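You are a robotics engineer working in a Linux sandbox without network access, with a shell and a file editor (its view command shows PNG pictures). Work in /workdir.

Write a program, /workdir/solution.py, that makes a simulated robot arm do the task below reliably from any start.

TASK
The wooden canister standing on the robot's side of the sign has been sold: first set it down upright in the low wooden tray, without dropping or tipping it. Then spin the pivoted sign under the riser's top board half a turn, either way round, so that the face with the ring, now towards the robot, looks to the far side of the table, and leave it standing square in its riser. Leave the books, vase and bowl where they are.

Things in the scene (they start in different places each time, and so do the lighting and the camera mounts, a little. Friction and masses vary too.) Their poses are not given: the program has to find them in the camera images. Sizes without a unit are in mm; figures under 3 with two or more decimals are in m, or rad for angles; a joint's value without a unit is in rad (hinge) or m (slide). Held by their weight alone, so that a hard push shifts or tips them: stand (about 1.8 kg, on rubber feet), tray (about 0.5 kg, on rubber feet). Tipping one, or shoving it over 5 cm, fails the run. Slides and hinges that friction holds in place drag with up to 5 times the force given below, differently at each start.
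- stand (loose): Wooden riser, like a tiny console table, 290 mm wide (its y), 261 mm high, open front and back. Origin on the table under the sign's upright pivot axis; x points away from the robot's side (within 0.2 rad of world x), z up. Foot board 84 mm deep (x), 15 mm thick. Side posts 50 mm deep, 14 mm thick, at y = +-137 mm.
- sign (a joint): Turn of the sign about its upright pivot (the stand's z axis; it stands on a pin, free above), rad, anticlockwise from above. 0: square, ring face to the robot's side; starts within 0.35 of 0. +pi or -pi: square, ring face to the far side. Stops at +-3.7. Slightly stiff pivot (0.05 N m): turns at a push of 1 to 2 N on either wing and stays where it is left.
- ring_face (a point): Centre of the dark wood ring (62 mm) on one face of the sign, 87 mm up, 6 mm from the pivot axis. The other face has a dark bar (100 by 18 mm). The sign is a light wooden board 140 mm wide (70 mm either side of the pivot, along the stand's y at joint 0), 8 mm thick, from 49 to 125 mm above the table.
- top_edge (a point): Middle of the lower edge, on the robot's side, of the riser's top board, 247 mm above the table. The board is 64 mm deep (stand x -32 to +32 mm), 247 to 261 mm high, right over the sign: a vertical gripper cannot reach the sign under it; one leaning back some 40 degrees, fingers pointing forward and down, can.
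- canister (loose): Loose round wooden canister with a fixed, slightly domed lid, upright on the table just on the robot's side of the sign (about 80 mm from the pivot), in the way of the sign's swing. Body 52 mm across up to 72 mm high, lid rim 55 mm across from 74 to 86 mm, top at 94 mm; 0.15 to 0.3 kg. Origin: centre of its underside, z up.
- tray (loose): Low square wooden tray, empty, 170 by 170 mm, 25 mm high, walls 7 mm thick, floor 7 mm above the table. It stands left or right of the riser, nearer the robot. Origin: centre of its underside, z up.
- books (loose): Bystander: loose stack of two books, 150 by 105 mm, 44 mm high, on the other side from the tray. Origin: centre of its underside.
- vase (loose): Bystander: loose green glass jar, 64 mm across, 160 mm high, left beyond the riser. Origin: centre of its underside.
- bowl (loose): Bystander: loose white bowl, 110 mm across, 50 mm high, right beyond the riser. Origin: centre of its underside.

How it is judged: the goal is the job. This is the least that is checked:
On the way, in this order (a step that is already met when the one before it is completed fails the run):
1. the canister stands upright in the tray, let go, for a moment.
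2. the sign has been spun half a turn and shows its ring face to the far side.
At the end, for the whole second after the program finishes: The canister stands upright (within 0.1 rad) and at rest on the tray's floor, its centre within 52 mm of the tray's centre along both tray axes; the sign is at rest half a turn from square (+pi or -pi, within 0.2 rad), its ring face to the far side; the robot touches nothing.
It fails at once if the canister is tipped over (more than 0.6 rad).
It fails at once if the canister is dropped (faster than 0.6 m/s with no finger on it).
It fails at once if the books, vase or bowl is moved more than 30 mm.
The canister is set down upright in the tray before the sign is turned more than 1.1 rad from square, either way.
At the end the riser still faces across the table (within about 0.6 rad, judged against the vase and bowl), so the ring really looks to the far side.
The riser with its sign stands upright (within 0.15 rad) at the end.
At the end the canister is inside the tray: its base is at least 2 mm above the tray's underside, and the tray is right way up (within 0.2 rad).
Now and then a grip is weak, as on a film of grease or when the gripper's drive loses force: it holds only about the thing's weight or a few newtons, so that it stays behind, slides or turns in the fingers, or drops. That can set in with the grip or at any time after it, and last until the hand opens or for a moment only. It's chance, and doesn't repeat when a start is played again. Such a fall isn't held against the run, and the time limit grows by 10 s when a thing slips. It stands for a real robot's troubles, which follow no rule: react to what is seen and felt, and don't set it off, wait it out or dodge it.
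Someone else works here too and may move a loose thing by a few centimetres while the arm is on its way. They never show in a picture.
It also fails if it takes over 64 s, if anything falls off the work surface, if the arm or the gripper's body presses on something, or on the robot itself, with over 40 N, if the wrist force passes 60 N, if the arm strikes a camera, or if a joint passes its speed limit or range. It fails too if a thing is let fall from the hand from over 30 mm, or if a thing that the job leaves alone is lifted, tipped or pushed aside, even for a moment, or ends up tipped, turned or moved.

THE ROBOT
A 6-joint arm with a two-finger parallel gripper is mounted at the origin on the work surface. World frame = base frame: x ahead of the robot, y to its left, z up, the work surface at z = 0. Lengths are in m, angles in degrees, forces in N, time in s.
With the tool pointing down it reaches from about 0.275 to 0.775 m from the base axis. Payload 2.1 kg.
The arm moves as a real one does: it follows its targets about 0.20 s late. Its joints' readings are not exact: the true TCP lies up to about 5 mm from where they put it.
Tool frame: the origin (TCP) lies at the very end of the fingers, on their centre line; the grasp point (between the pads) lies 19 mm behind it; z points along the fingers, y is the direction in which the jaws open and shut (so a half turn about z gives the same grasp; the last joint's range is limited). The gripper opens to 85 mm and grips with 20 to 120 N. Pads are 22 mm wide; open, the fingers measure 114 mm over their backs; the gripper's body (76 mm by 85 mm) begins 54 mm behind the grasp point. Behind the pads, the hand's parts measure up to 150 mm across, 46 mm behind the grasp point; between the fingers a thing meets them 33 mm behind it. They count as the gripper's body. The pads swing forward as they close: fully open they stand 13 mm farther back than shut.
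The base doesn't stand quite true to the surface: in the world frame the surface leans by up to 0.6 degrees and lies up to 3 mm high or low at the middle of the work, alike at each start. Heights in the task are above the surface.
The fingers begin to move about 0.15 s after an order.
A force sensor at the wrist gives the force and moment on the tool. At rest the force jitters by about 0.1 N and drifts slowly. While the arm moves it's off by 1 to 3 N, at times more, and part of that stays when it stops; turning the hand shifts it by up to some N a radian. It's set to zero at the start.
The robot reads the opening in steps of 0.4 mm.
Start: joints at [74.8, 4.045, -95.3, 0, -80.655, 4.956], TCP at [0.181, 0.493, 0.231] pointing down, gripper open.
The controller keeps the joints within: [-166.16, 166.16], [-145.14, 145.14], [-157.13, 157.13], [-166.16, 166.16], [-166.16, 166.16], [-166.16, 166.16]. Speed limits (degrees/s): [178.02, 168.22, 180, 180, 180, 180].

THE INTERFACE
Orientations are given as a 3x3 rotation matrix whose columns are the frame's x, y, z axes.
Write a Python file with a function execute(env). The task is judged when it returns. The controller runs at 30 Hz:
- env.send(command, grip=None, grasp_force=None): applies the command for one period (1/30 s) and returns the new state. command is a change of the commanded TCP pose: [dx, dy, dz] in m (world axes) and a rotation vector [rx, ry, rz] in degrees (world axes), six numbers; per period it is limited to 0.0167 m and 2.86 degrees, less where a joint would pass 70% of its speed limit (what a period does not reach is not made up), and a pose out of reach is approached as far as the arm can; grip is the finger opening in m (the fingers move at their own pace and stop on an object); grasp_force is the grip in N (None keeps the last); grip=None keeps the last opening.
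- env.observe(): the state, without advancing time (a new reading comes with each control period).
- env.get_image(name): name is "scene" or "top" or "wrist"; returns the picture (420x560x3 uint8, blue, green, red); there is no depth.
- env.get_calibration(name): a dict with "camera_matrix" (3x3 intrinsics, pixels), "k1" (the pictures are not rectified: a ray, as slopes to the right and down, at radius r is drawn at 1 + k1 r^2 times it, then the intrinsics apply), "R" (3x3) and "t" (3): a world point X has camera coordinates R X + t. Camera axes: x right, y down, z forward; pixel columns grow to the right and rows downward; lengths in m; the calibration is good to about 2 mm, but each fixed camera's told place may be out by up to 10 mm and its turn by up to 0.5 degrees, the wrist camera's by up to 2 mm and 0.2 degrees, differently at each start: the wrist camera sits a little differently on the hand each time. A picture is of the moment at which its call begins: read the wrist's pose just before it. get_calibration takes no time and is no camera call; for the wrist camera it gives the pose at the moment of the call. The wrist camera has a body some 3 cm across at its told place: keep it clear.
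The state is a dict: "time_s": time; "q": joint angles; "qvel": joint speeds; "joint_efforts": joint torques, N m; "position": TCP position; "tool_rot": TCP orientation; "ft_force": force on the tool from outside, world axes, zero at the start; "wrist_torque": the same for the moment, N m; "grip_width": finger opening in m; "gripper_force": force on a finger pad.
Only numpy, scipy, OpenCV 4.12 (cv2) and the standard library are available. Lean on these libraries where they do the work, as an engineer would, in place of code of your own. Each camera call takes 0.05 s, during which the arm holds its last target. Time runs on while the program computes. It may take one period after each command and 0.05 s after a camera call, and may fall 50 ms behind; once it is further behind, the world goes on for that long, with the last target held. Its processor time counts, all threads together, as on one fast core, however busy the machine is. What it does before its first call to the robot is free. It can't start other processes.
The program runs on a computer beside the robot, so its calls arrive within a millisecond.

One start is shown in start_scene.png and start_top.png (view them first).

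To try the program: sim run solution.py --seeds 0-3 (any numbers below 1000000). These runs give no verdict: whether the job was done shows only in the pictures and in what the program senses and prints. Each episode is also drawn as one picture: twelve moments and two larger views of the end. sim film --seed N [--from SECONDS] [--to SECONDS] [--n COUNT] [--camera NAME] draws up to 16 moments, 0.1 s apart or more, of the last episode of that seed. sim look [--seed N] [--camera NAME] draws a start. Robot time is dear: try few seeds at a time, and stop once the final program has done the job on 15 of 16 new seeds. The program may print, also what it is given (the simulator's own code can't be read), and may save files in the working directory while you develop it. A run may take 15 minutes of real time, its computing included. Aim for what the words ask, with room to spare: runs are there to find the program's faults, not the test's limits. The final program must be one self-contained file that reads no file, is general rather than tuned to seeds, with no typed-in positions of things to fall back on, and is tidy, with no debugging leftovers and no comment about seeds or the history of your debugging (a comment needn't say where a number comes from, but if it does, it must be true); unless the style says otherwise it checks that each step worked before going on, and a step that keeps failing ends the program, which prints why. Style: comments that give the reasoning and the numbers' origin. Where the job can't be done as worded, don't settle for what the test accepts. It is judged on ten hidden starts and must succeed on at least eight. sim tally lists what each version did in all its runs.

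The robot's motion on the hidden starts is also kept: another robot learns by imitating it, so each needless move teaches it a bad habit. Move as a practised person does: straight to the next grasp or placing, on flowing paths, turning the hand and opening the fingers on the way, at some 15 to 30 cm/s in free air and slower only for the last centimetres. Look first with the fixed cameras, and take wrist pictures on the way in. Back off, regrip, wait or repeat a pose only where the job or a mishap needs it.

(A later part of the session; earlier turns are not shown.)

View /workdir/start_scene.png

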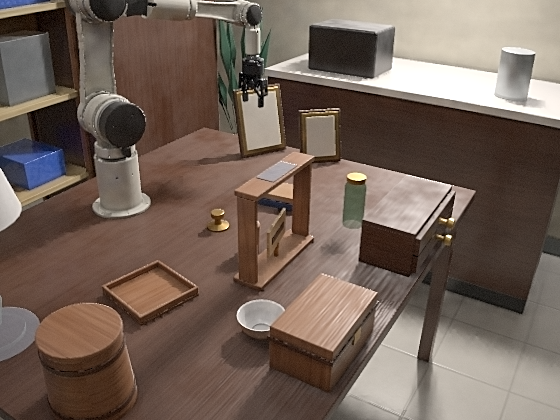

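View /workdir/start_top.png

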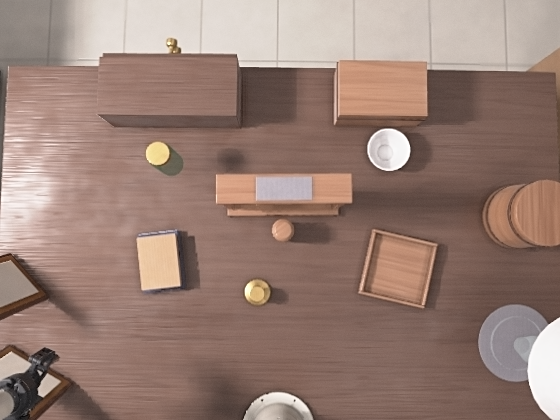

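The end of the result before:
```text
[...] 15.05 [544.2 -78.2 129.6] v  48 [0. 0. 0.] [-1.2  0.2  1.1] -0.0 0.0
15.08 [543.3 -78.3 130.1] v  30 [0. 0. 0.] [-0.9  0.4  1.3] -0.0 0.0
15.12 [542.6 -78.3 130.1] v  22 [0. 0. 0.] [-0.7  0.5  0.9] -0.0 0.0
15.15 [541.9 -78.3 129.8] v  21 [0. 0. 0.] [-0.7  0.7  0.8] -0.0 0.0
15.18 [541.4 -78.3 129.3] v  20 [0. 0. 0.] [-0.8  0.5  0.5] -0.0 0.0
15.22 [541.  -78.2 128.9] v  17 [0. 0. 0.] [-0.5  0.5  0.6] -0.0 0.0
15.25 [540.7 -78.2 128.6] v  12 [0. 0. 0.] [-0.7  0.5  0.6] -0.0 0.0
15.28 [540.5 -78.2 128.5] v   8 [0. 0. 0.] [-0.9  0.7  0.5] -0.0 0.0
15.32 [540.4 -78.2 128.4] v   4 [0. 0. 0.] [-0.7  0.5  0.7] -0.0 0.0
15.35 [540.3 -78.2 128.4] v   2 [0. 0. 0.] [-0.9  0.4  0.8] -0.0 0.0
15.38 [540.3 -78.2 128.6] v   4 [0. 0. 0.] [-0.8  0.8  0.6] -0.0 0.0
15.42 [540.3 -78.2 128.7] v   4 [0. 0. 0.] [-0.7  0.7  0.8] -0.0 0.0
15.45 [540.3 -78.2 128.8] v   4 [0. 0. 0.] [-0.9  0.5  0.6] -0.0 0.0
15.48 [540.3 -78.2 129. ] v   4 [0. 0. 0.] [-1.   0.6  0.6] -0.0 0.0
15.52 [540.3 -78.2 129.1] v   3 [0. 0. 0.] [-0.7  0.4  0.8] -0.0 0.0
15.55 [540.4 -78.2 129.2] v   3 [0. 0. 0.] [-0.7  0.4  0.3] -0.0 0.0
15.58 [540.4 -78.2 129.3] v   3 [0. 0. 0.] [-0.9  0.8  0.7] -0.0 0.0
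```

View /workdir/pics/a.png

```bash
cd /workdir; python3 show.py runs/1485.pkl 6.0 7.9 | tail -58; sim film --seed 6 --from 10.4 --to 14 --n 16 --camera wrist
```

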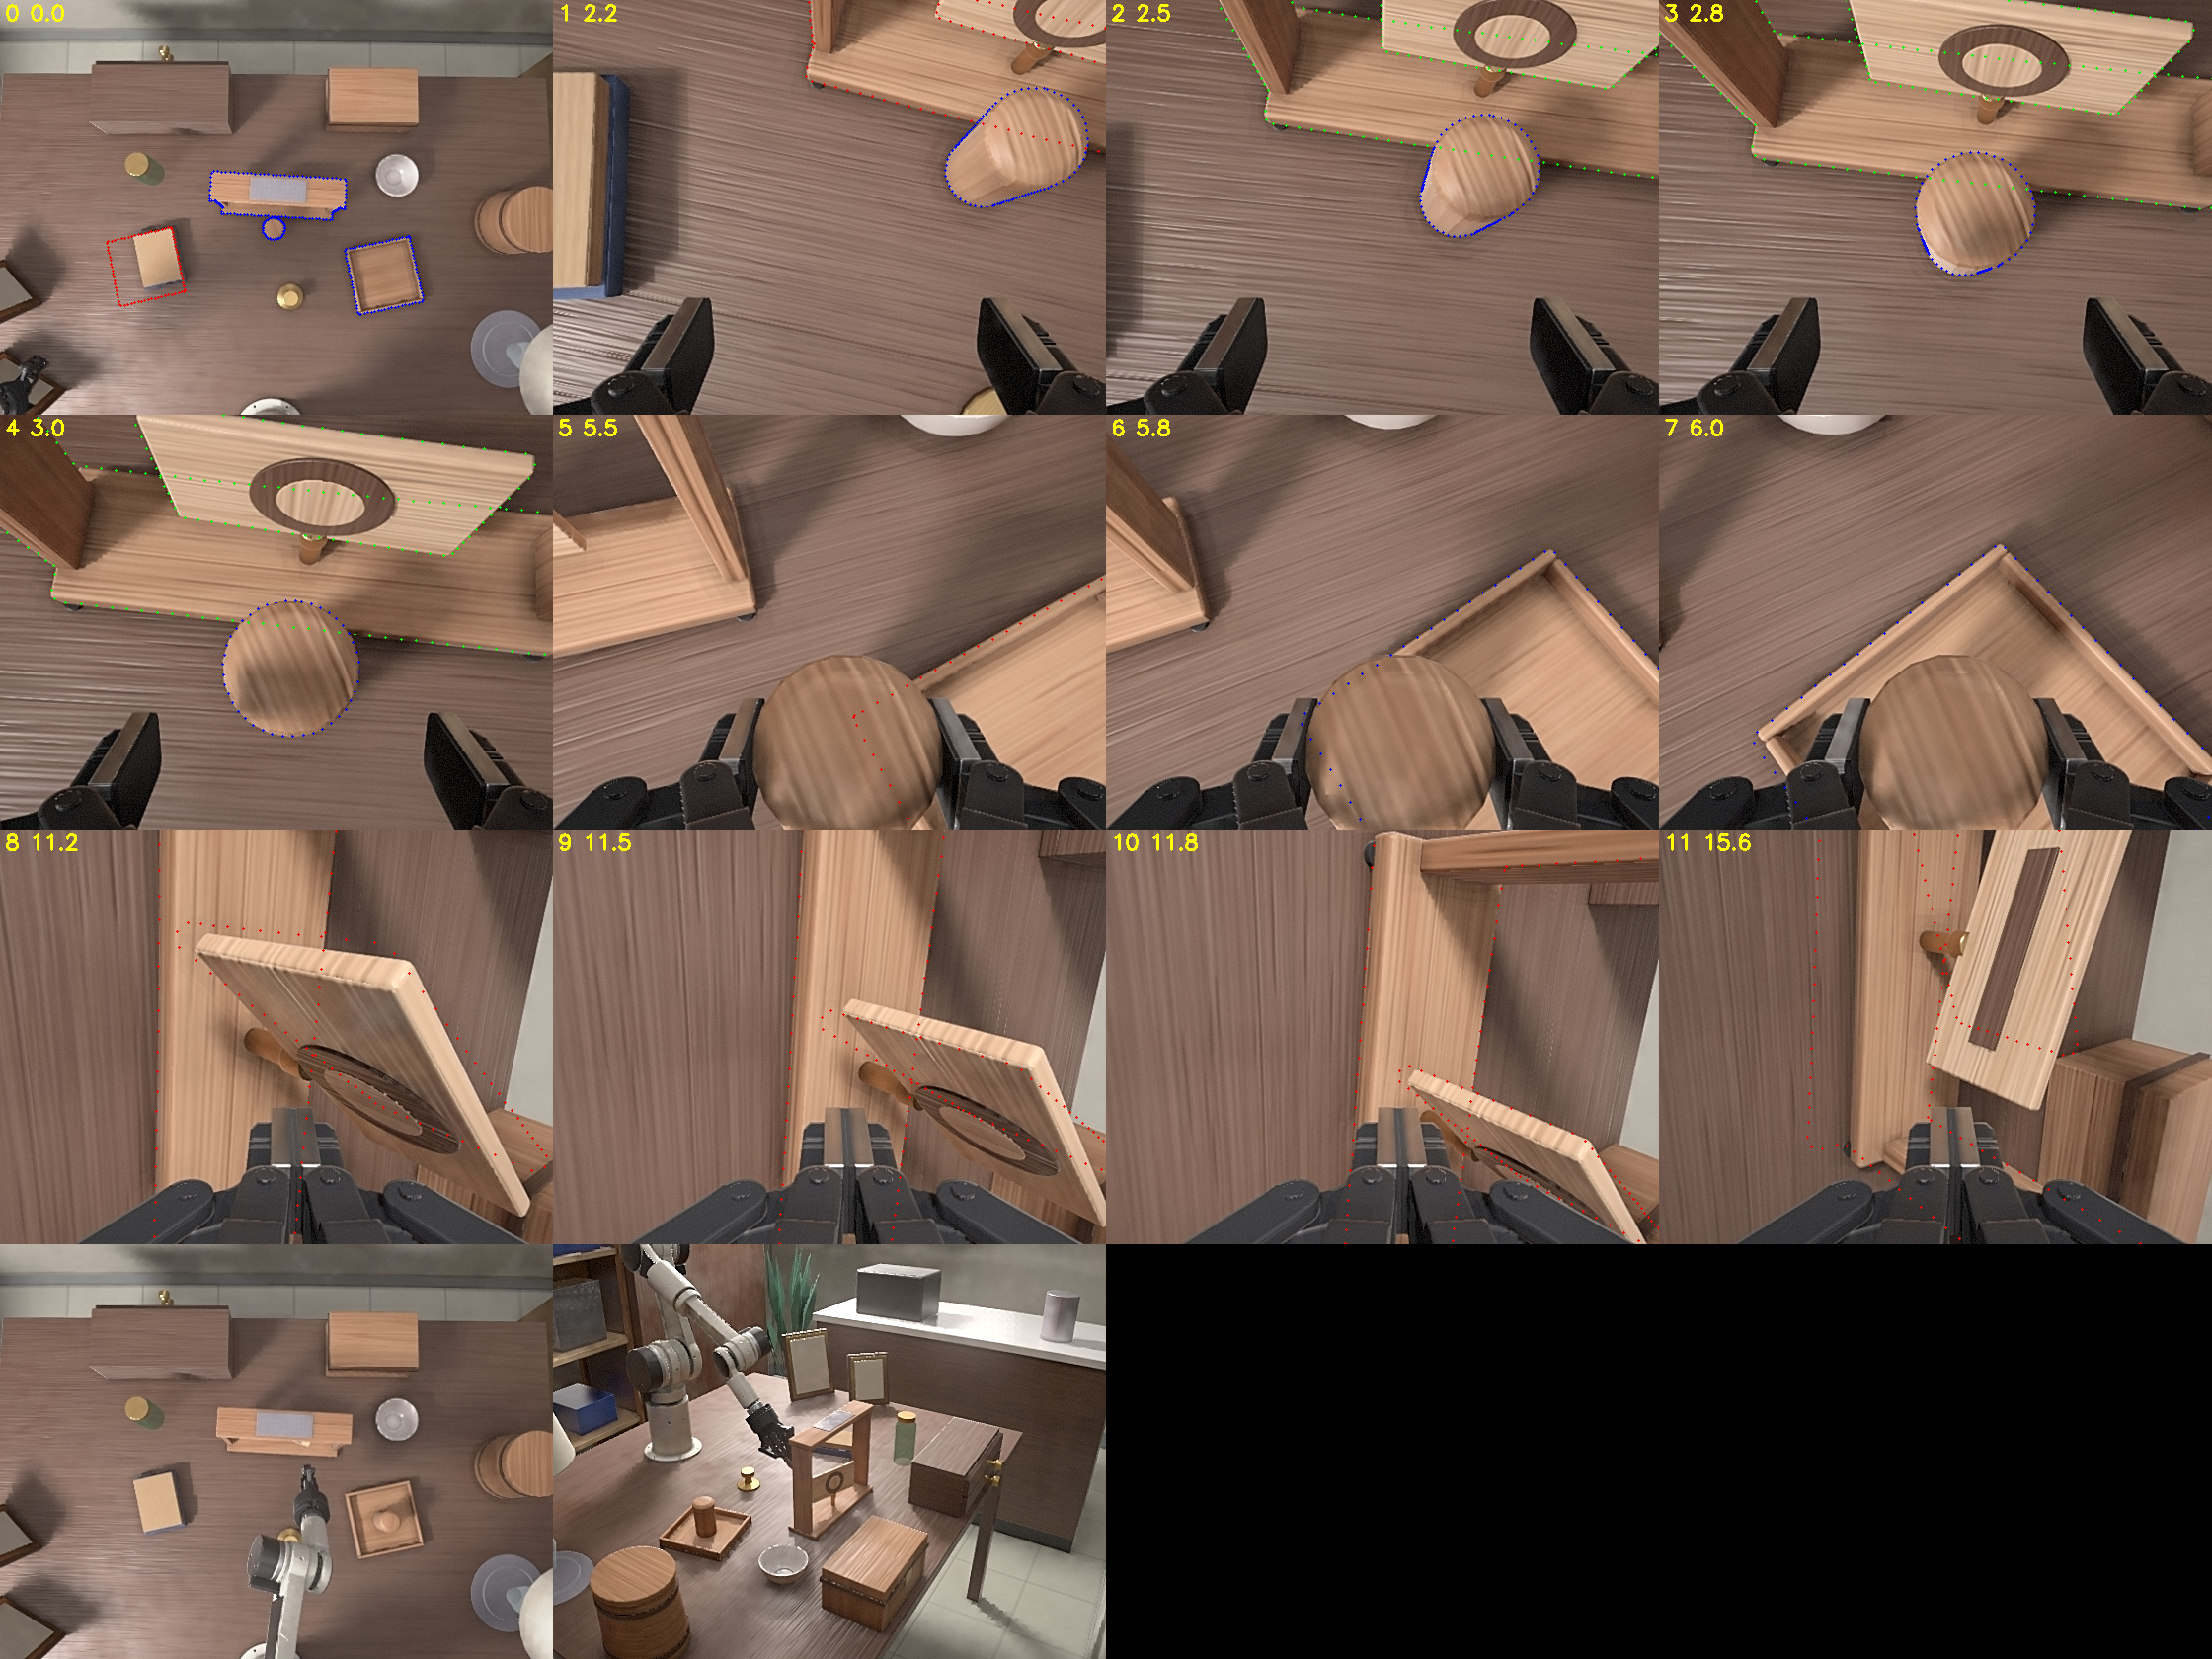

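```text
11 15.58 locate_riser_and_sign [ 0.5965 -0.0006  0.0007 -0.0744] 3.5703 0.3562
11 15.58 face_shown ring
[ -29.3311  -36.7077 -146.6472  -34.4378  -80.6558 -123.4559] [ 74.8013   5.669  -95.3245  26.2626  -9.3889  11.1644]
6.02 [ 431.2 -273.    99.1] v 177 [-0.9 -0.6 -2.3] [ 2.2 -8.2  1.4] 53.4 31.8
6.10 [ 426.4 -283.1   95.8] v 140 [-1.5 -0.6 -6.3] [ 1.6 -8.3  1.4] 53.4 31.8
6.13 [ 425.  -285.4   94.3] v  92 [-0.4 -0.3 -2.5] [ 1.9 -7.8  1.2] 53.4 31.8
6.17 [ 424.3 -287.1   92.9] v  69 [-0.3 -0.4 -2.3] [ 2.1 -7.6  1.1] 53.4 31.8
6.20 [ 423.9 -288.5   91.3] v  65 [-0.3 -0.4 -2.1] [ 2.2 -7.5  1.9] 53.4 31.8
6.23 [ 423.4 -289.4   89.2] v  71 [-0.2 -0.4 -1.8] [ 2.4 -7.4  2. ] 53.4 31.8
6.27 [ 422.7 -289.8   86.6] v  81 [-0.2 -0.3 -1.5] [ 2.3 -7.4  1.8] 53.4 31.8
6.30 [ 422.1 -290.1   83.9] v  85 [-0.1 -0.2 -1.2] [ 2.3 -7.2  0.9] 53.4 31.8
6.33 [ 421.5 -290.3   81.2] v  82 [-0.1 -0.1 -1. ] [ 2.1 -7.2  0.7] 53.4 31.8
6.37 [ 421.  -290.5   78.8] v  74 [-0.  -0.1 -0.8] [ 2.3 -7.4  0.7] 53.4 31.8
6.40 [ 420.6 -290.8   76.7] v  64 [-0.  -0.  -0.7] [ 1.9 -7.2  0.7] 53.4 31.8
6.43 [ 420.4 -291.1   75. ] v  53 [-0.  -0.  -0.7] [ 2.2 -7.1  0.8] 53.4 31.8
6.47 [ 420.2 -291.3   73.5] v  45 [-0.  -0.  -0.7] [ 2.4 -7.6  0.6] 53.4 31.8
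6.50 [ 420.1 -291.6   72.4] v  36 [ 0.   0.  -0.7] [ 2.2 -7.3  0.6] 53.4 31.8
6.53 [ 420.  -291.8   71.4] v  29 [ 0.   0.  -0.7] [ 2.2 -7.5  0.9] 53.4 31.8
6.57 [ 420.  -292.    70.7] v  24 [ 0.   0.  -0.7] [ 2.2 -7.6  0.9] 53.4 31.8
6.60 [ 420.  -292.1   70. ] v  22 [ 0.   0.  -0.7] [ 2.4 -7.4  0.9] 53.4 31.8
6.63 [ 420.  -292.3   69.3] v  20 [ 0.   0.  -0.7] [ 2.5 -7.6  0.8] 53.4 31.8
6.67 [ 420.  -292.4   68.7] v  20 [ 0.   0.  -0.7] [ 2.5 -7.4  1. ] 53.4 31.8
6.70 [ 420.  -292.5   68. ] v  19 [ 0.   0.  -0.7] [ 2.4 -7.3  0.8] 53.4 31.8
6.73 [ 420.  -292.6   67.3] v  20 [ 0.   0.  -0.7] [ 2.5 -7.3  1.1] 53.4 31.8
6.77 [ 420.  -292.6   66.7] v  21 [ 0.   0.  -0.7] [ 2.4 -7.3  0.7] 53.4 31.8
6.80 [ 419.9 -292.6   65.9] v  21 [ 0.   0.  -0.7] [ 2.5 -7.4  1.1] 53.4 31.8
6.83 [ 419.9 -292.7   65.3] v  21 [ 0.   0.  -0.7] [ 2.6 -7.3  1. ] 53.4 31.8
6.87 [ 419.9 -292.7   64.5] v  22 [ 0.   0.  -0.6] [ 2.5 -7.5  0.8] 53.4 31.8
6.90 [ 419.8 -292.7   63.8] v  21 [ 0.   0.  -0.6] [ 2.2 -7.5  1.3] 53.4 31.8
6.93 [ 419.8 -292.7   63.1] v  21 [ 0.   0.  -0.5] [ 2.5 -7.4  1.5] 53.4 31.8
6.97 [ 419.8 -292.7   62.4] v  20 [ 0.   0.  -0.4] [ 2.4 -7.5  1.4] 53.4 31.8
7.00 [ 419.8 -292.7   61.8] v  20 [ 0.   0.  -0.3] [ 2.1 -7.4  1.1] 53.4 31.8
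7.03 [ 419.8 -292.7   61.2] v  16 [ 0.   0.  -0.2] [ 2.9 -6.8  6.1] 53.4 32.1
7.07 [ 420.4 -293.    61.2] v  18 [0.2 0.1 2.9] [ 0.7 -4.8 14.1] 53.4 32.6
7.10 [ 420.7 -293.2   61.1] v  12 [0. 0. 0.] [-0.3 -5.3 16.8] 53.4 32.6
7.13 [ 420.8 -293.3   61.1] v   4 [0. 0. 0.] [-0.4 -4.9 17.5] 53.4 32.8
7.17 [ 420.8 -293.3   61.2] v   2 [0. 0. 0.] [ 0.2 -5.7 13.8] 53.4 32.6
7.20 [ 420.5 -293.2   61. ] v  11 [0. 0. 0.] [ 2.  -6.6  2.2] 54.8 0.3
7.23 [ 420.1 -293.    60.8] v  15 [0. 0. 0.] [ 2.  -7.3  3.1] 59.5 0.0
7.27 [ 420.  -292.9   60.8] v   5 [0. 0. 0.] [ 2.2 -7.2  3.4] 64.1 0.0
7.30 [ 419.9 -292.9   60.8] v   3 [-0.  0.  0.] [ 2.3 -7.5  3.6] 68.7 0.0
7.33 [ 419.9 -292.9   60.9] v   3 [-0.1  0.   0.1] [ 2.6 -7.3  3.6] 73.3 0.0
7.37 [ 419.8 -292.9   61. ] v   3 [-0.2  0.1  0.4] [ 2.4 -7.4  3.5] 78.0 0.0
7.40 [ 419.8 -292.9   61.1] v   3 [-0.5  0.3  0.9] [ 2.5 -7.4  3.5] 82.2 0.0
7.43 [ 419.8 -292.9   61.3] v   4 [-0.9  0.5  1.5] [ 2.6 -7.2  3.4] 84.7 0.0
7.47 [ 419.7 -292.8   61.4] v   7 [-1.4  0.8  2.3] [ 2.8 -7.7  3.4] 85.1 0.0
7.50 [ 419.3 -292.7   61.7] v  13 [-1.8  1.1  3. ] [ 2.5 -7.7  2.9] 85.1 0.0
7.53 [ 418.8 -292.4   62.1] v  23 [-2.3  1.3  3.7] [ 2.8 -7.8  2.9] 85.1 0.0
7.57 [ 417.9 -291.9   62.8] v  37 [-2.6  1.5  4.3] [ 2.5 -8.1  2.7] 85.1 0.0
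7.60 [ 416.7 -291.2   64.1] v  56 [-2.8  1.7  4.7] [ 2.6 -7.9  2.5] 85.1 0.0
7.63 [ 415.2 -290.3   65.9] v  77 [-2.9  1.7  4.9] [ 2.9 -7.6  2.4] 85.1 0.0
7.67 [ 413.5 -289.2   68.5] v  98 [-3.   1.8  4.9] [ 3.1 -7.5  2.5] 85.1 0.0
7.70 [ 411.5 -288.1   71.8] v 119 [-3.   1.8  4.9] [ 2.8 -7.3  3.1] 85.1 0.0
7.73 [ 409.4 -286.8   75.6] v 138 [-2.9  1.8  4.9] [ 2.9 -7.9  3.1] 85.1 0.0
7.77 [ 407.1 -285.4   80. ] v 152 [-2.7  1.8  4.7] [ 2.8 -7.7  3.5] 85.1 0.0
7.80 [ 404.7 -284.    84.6] v 164 [-2.4  1.9  4.3] [ 2.4 -7.6  3.2] 85.1 0.0
7.83 [ 402.2 -282.5   89.5] v 170 [-1.8  2.1  3.7] [ 2.6 -7.5  3.1] 85.1 0.0
7.87 [ 399.7 -281.    94.5] v 173 [-1.1  2.5  3. ] [ 2.5 -7.8  3.9] 83.7 0.0
picture: /workdir/pics/part_0_6.png
```

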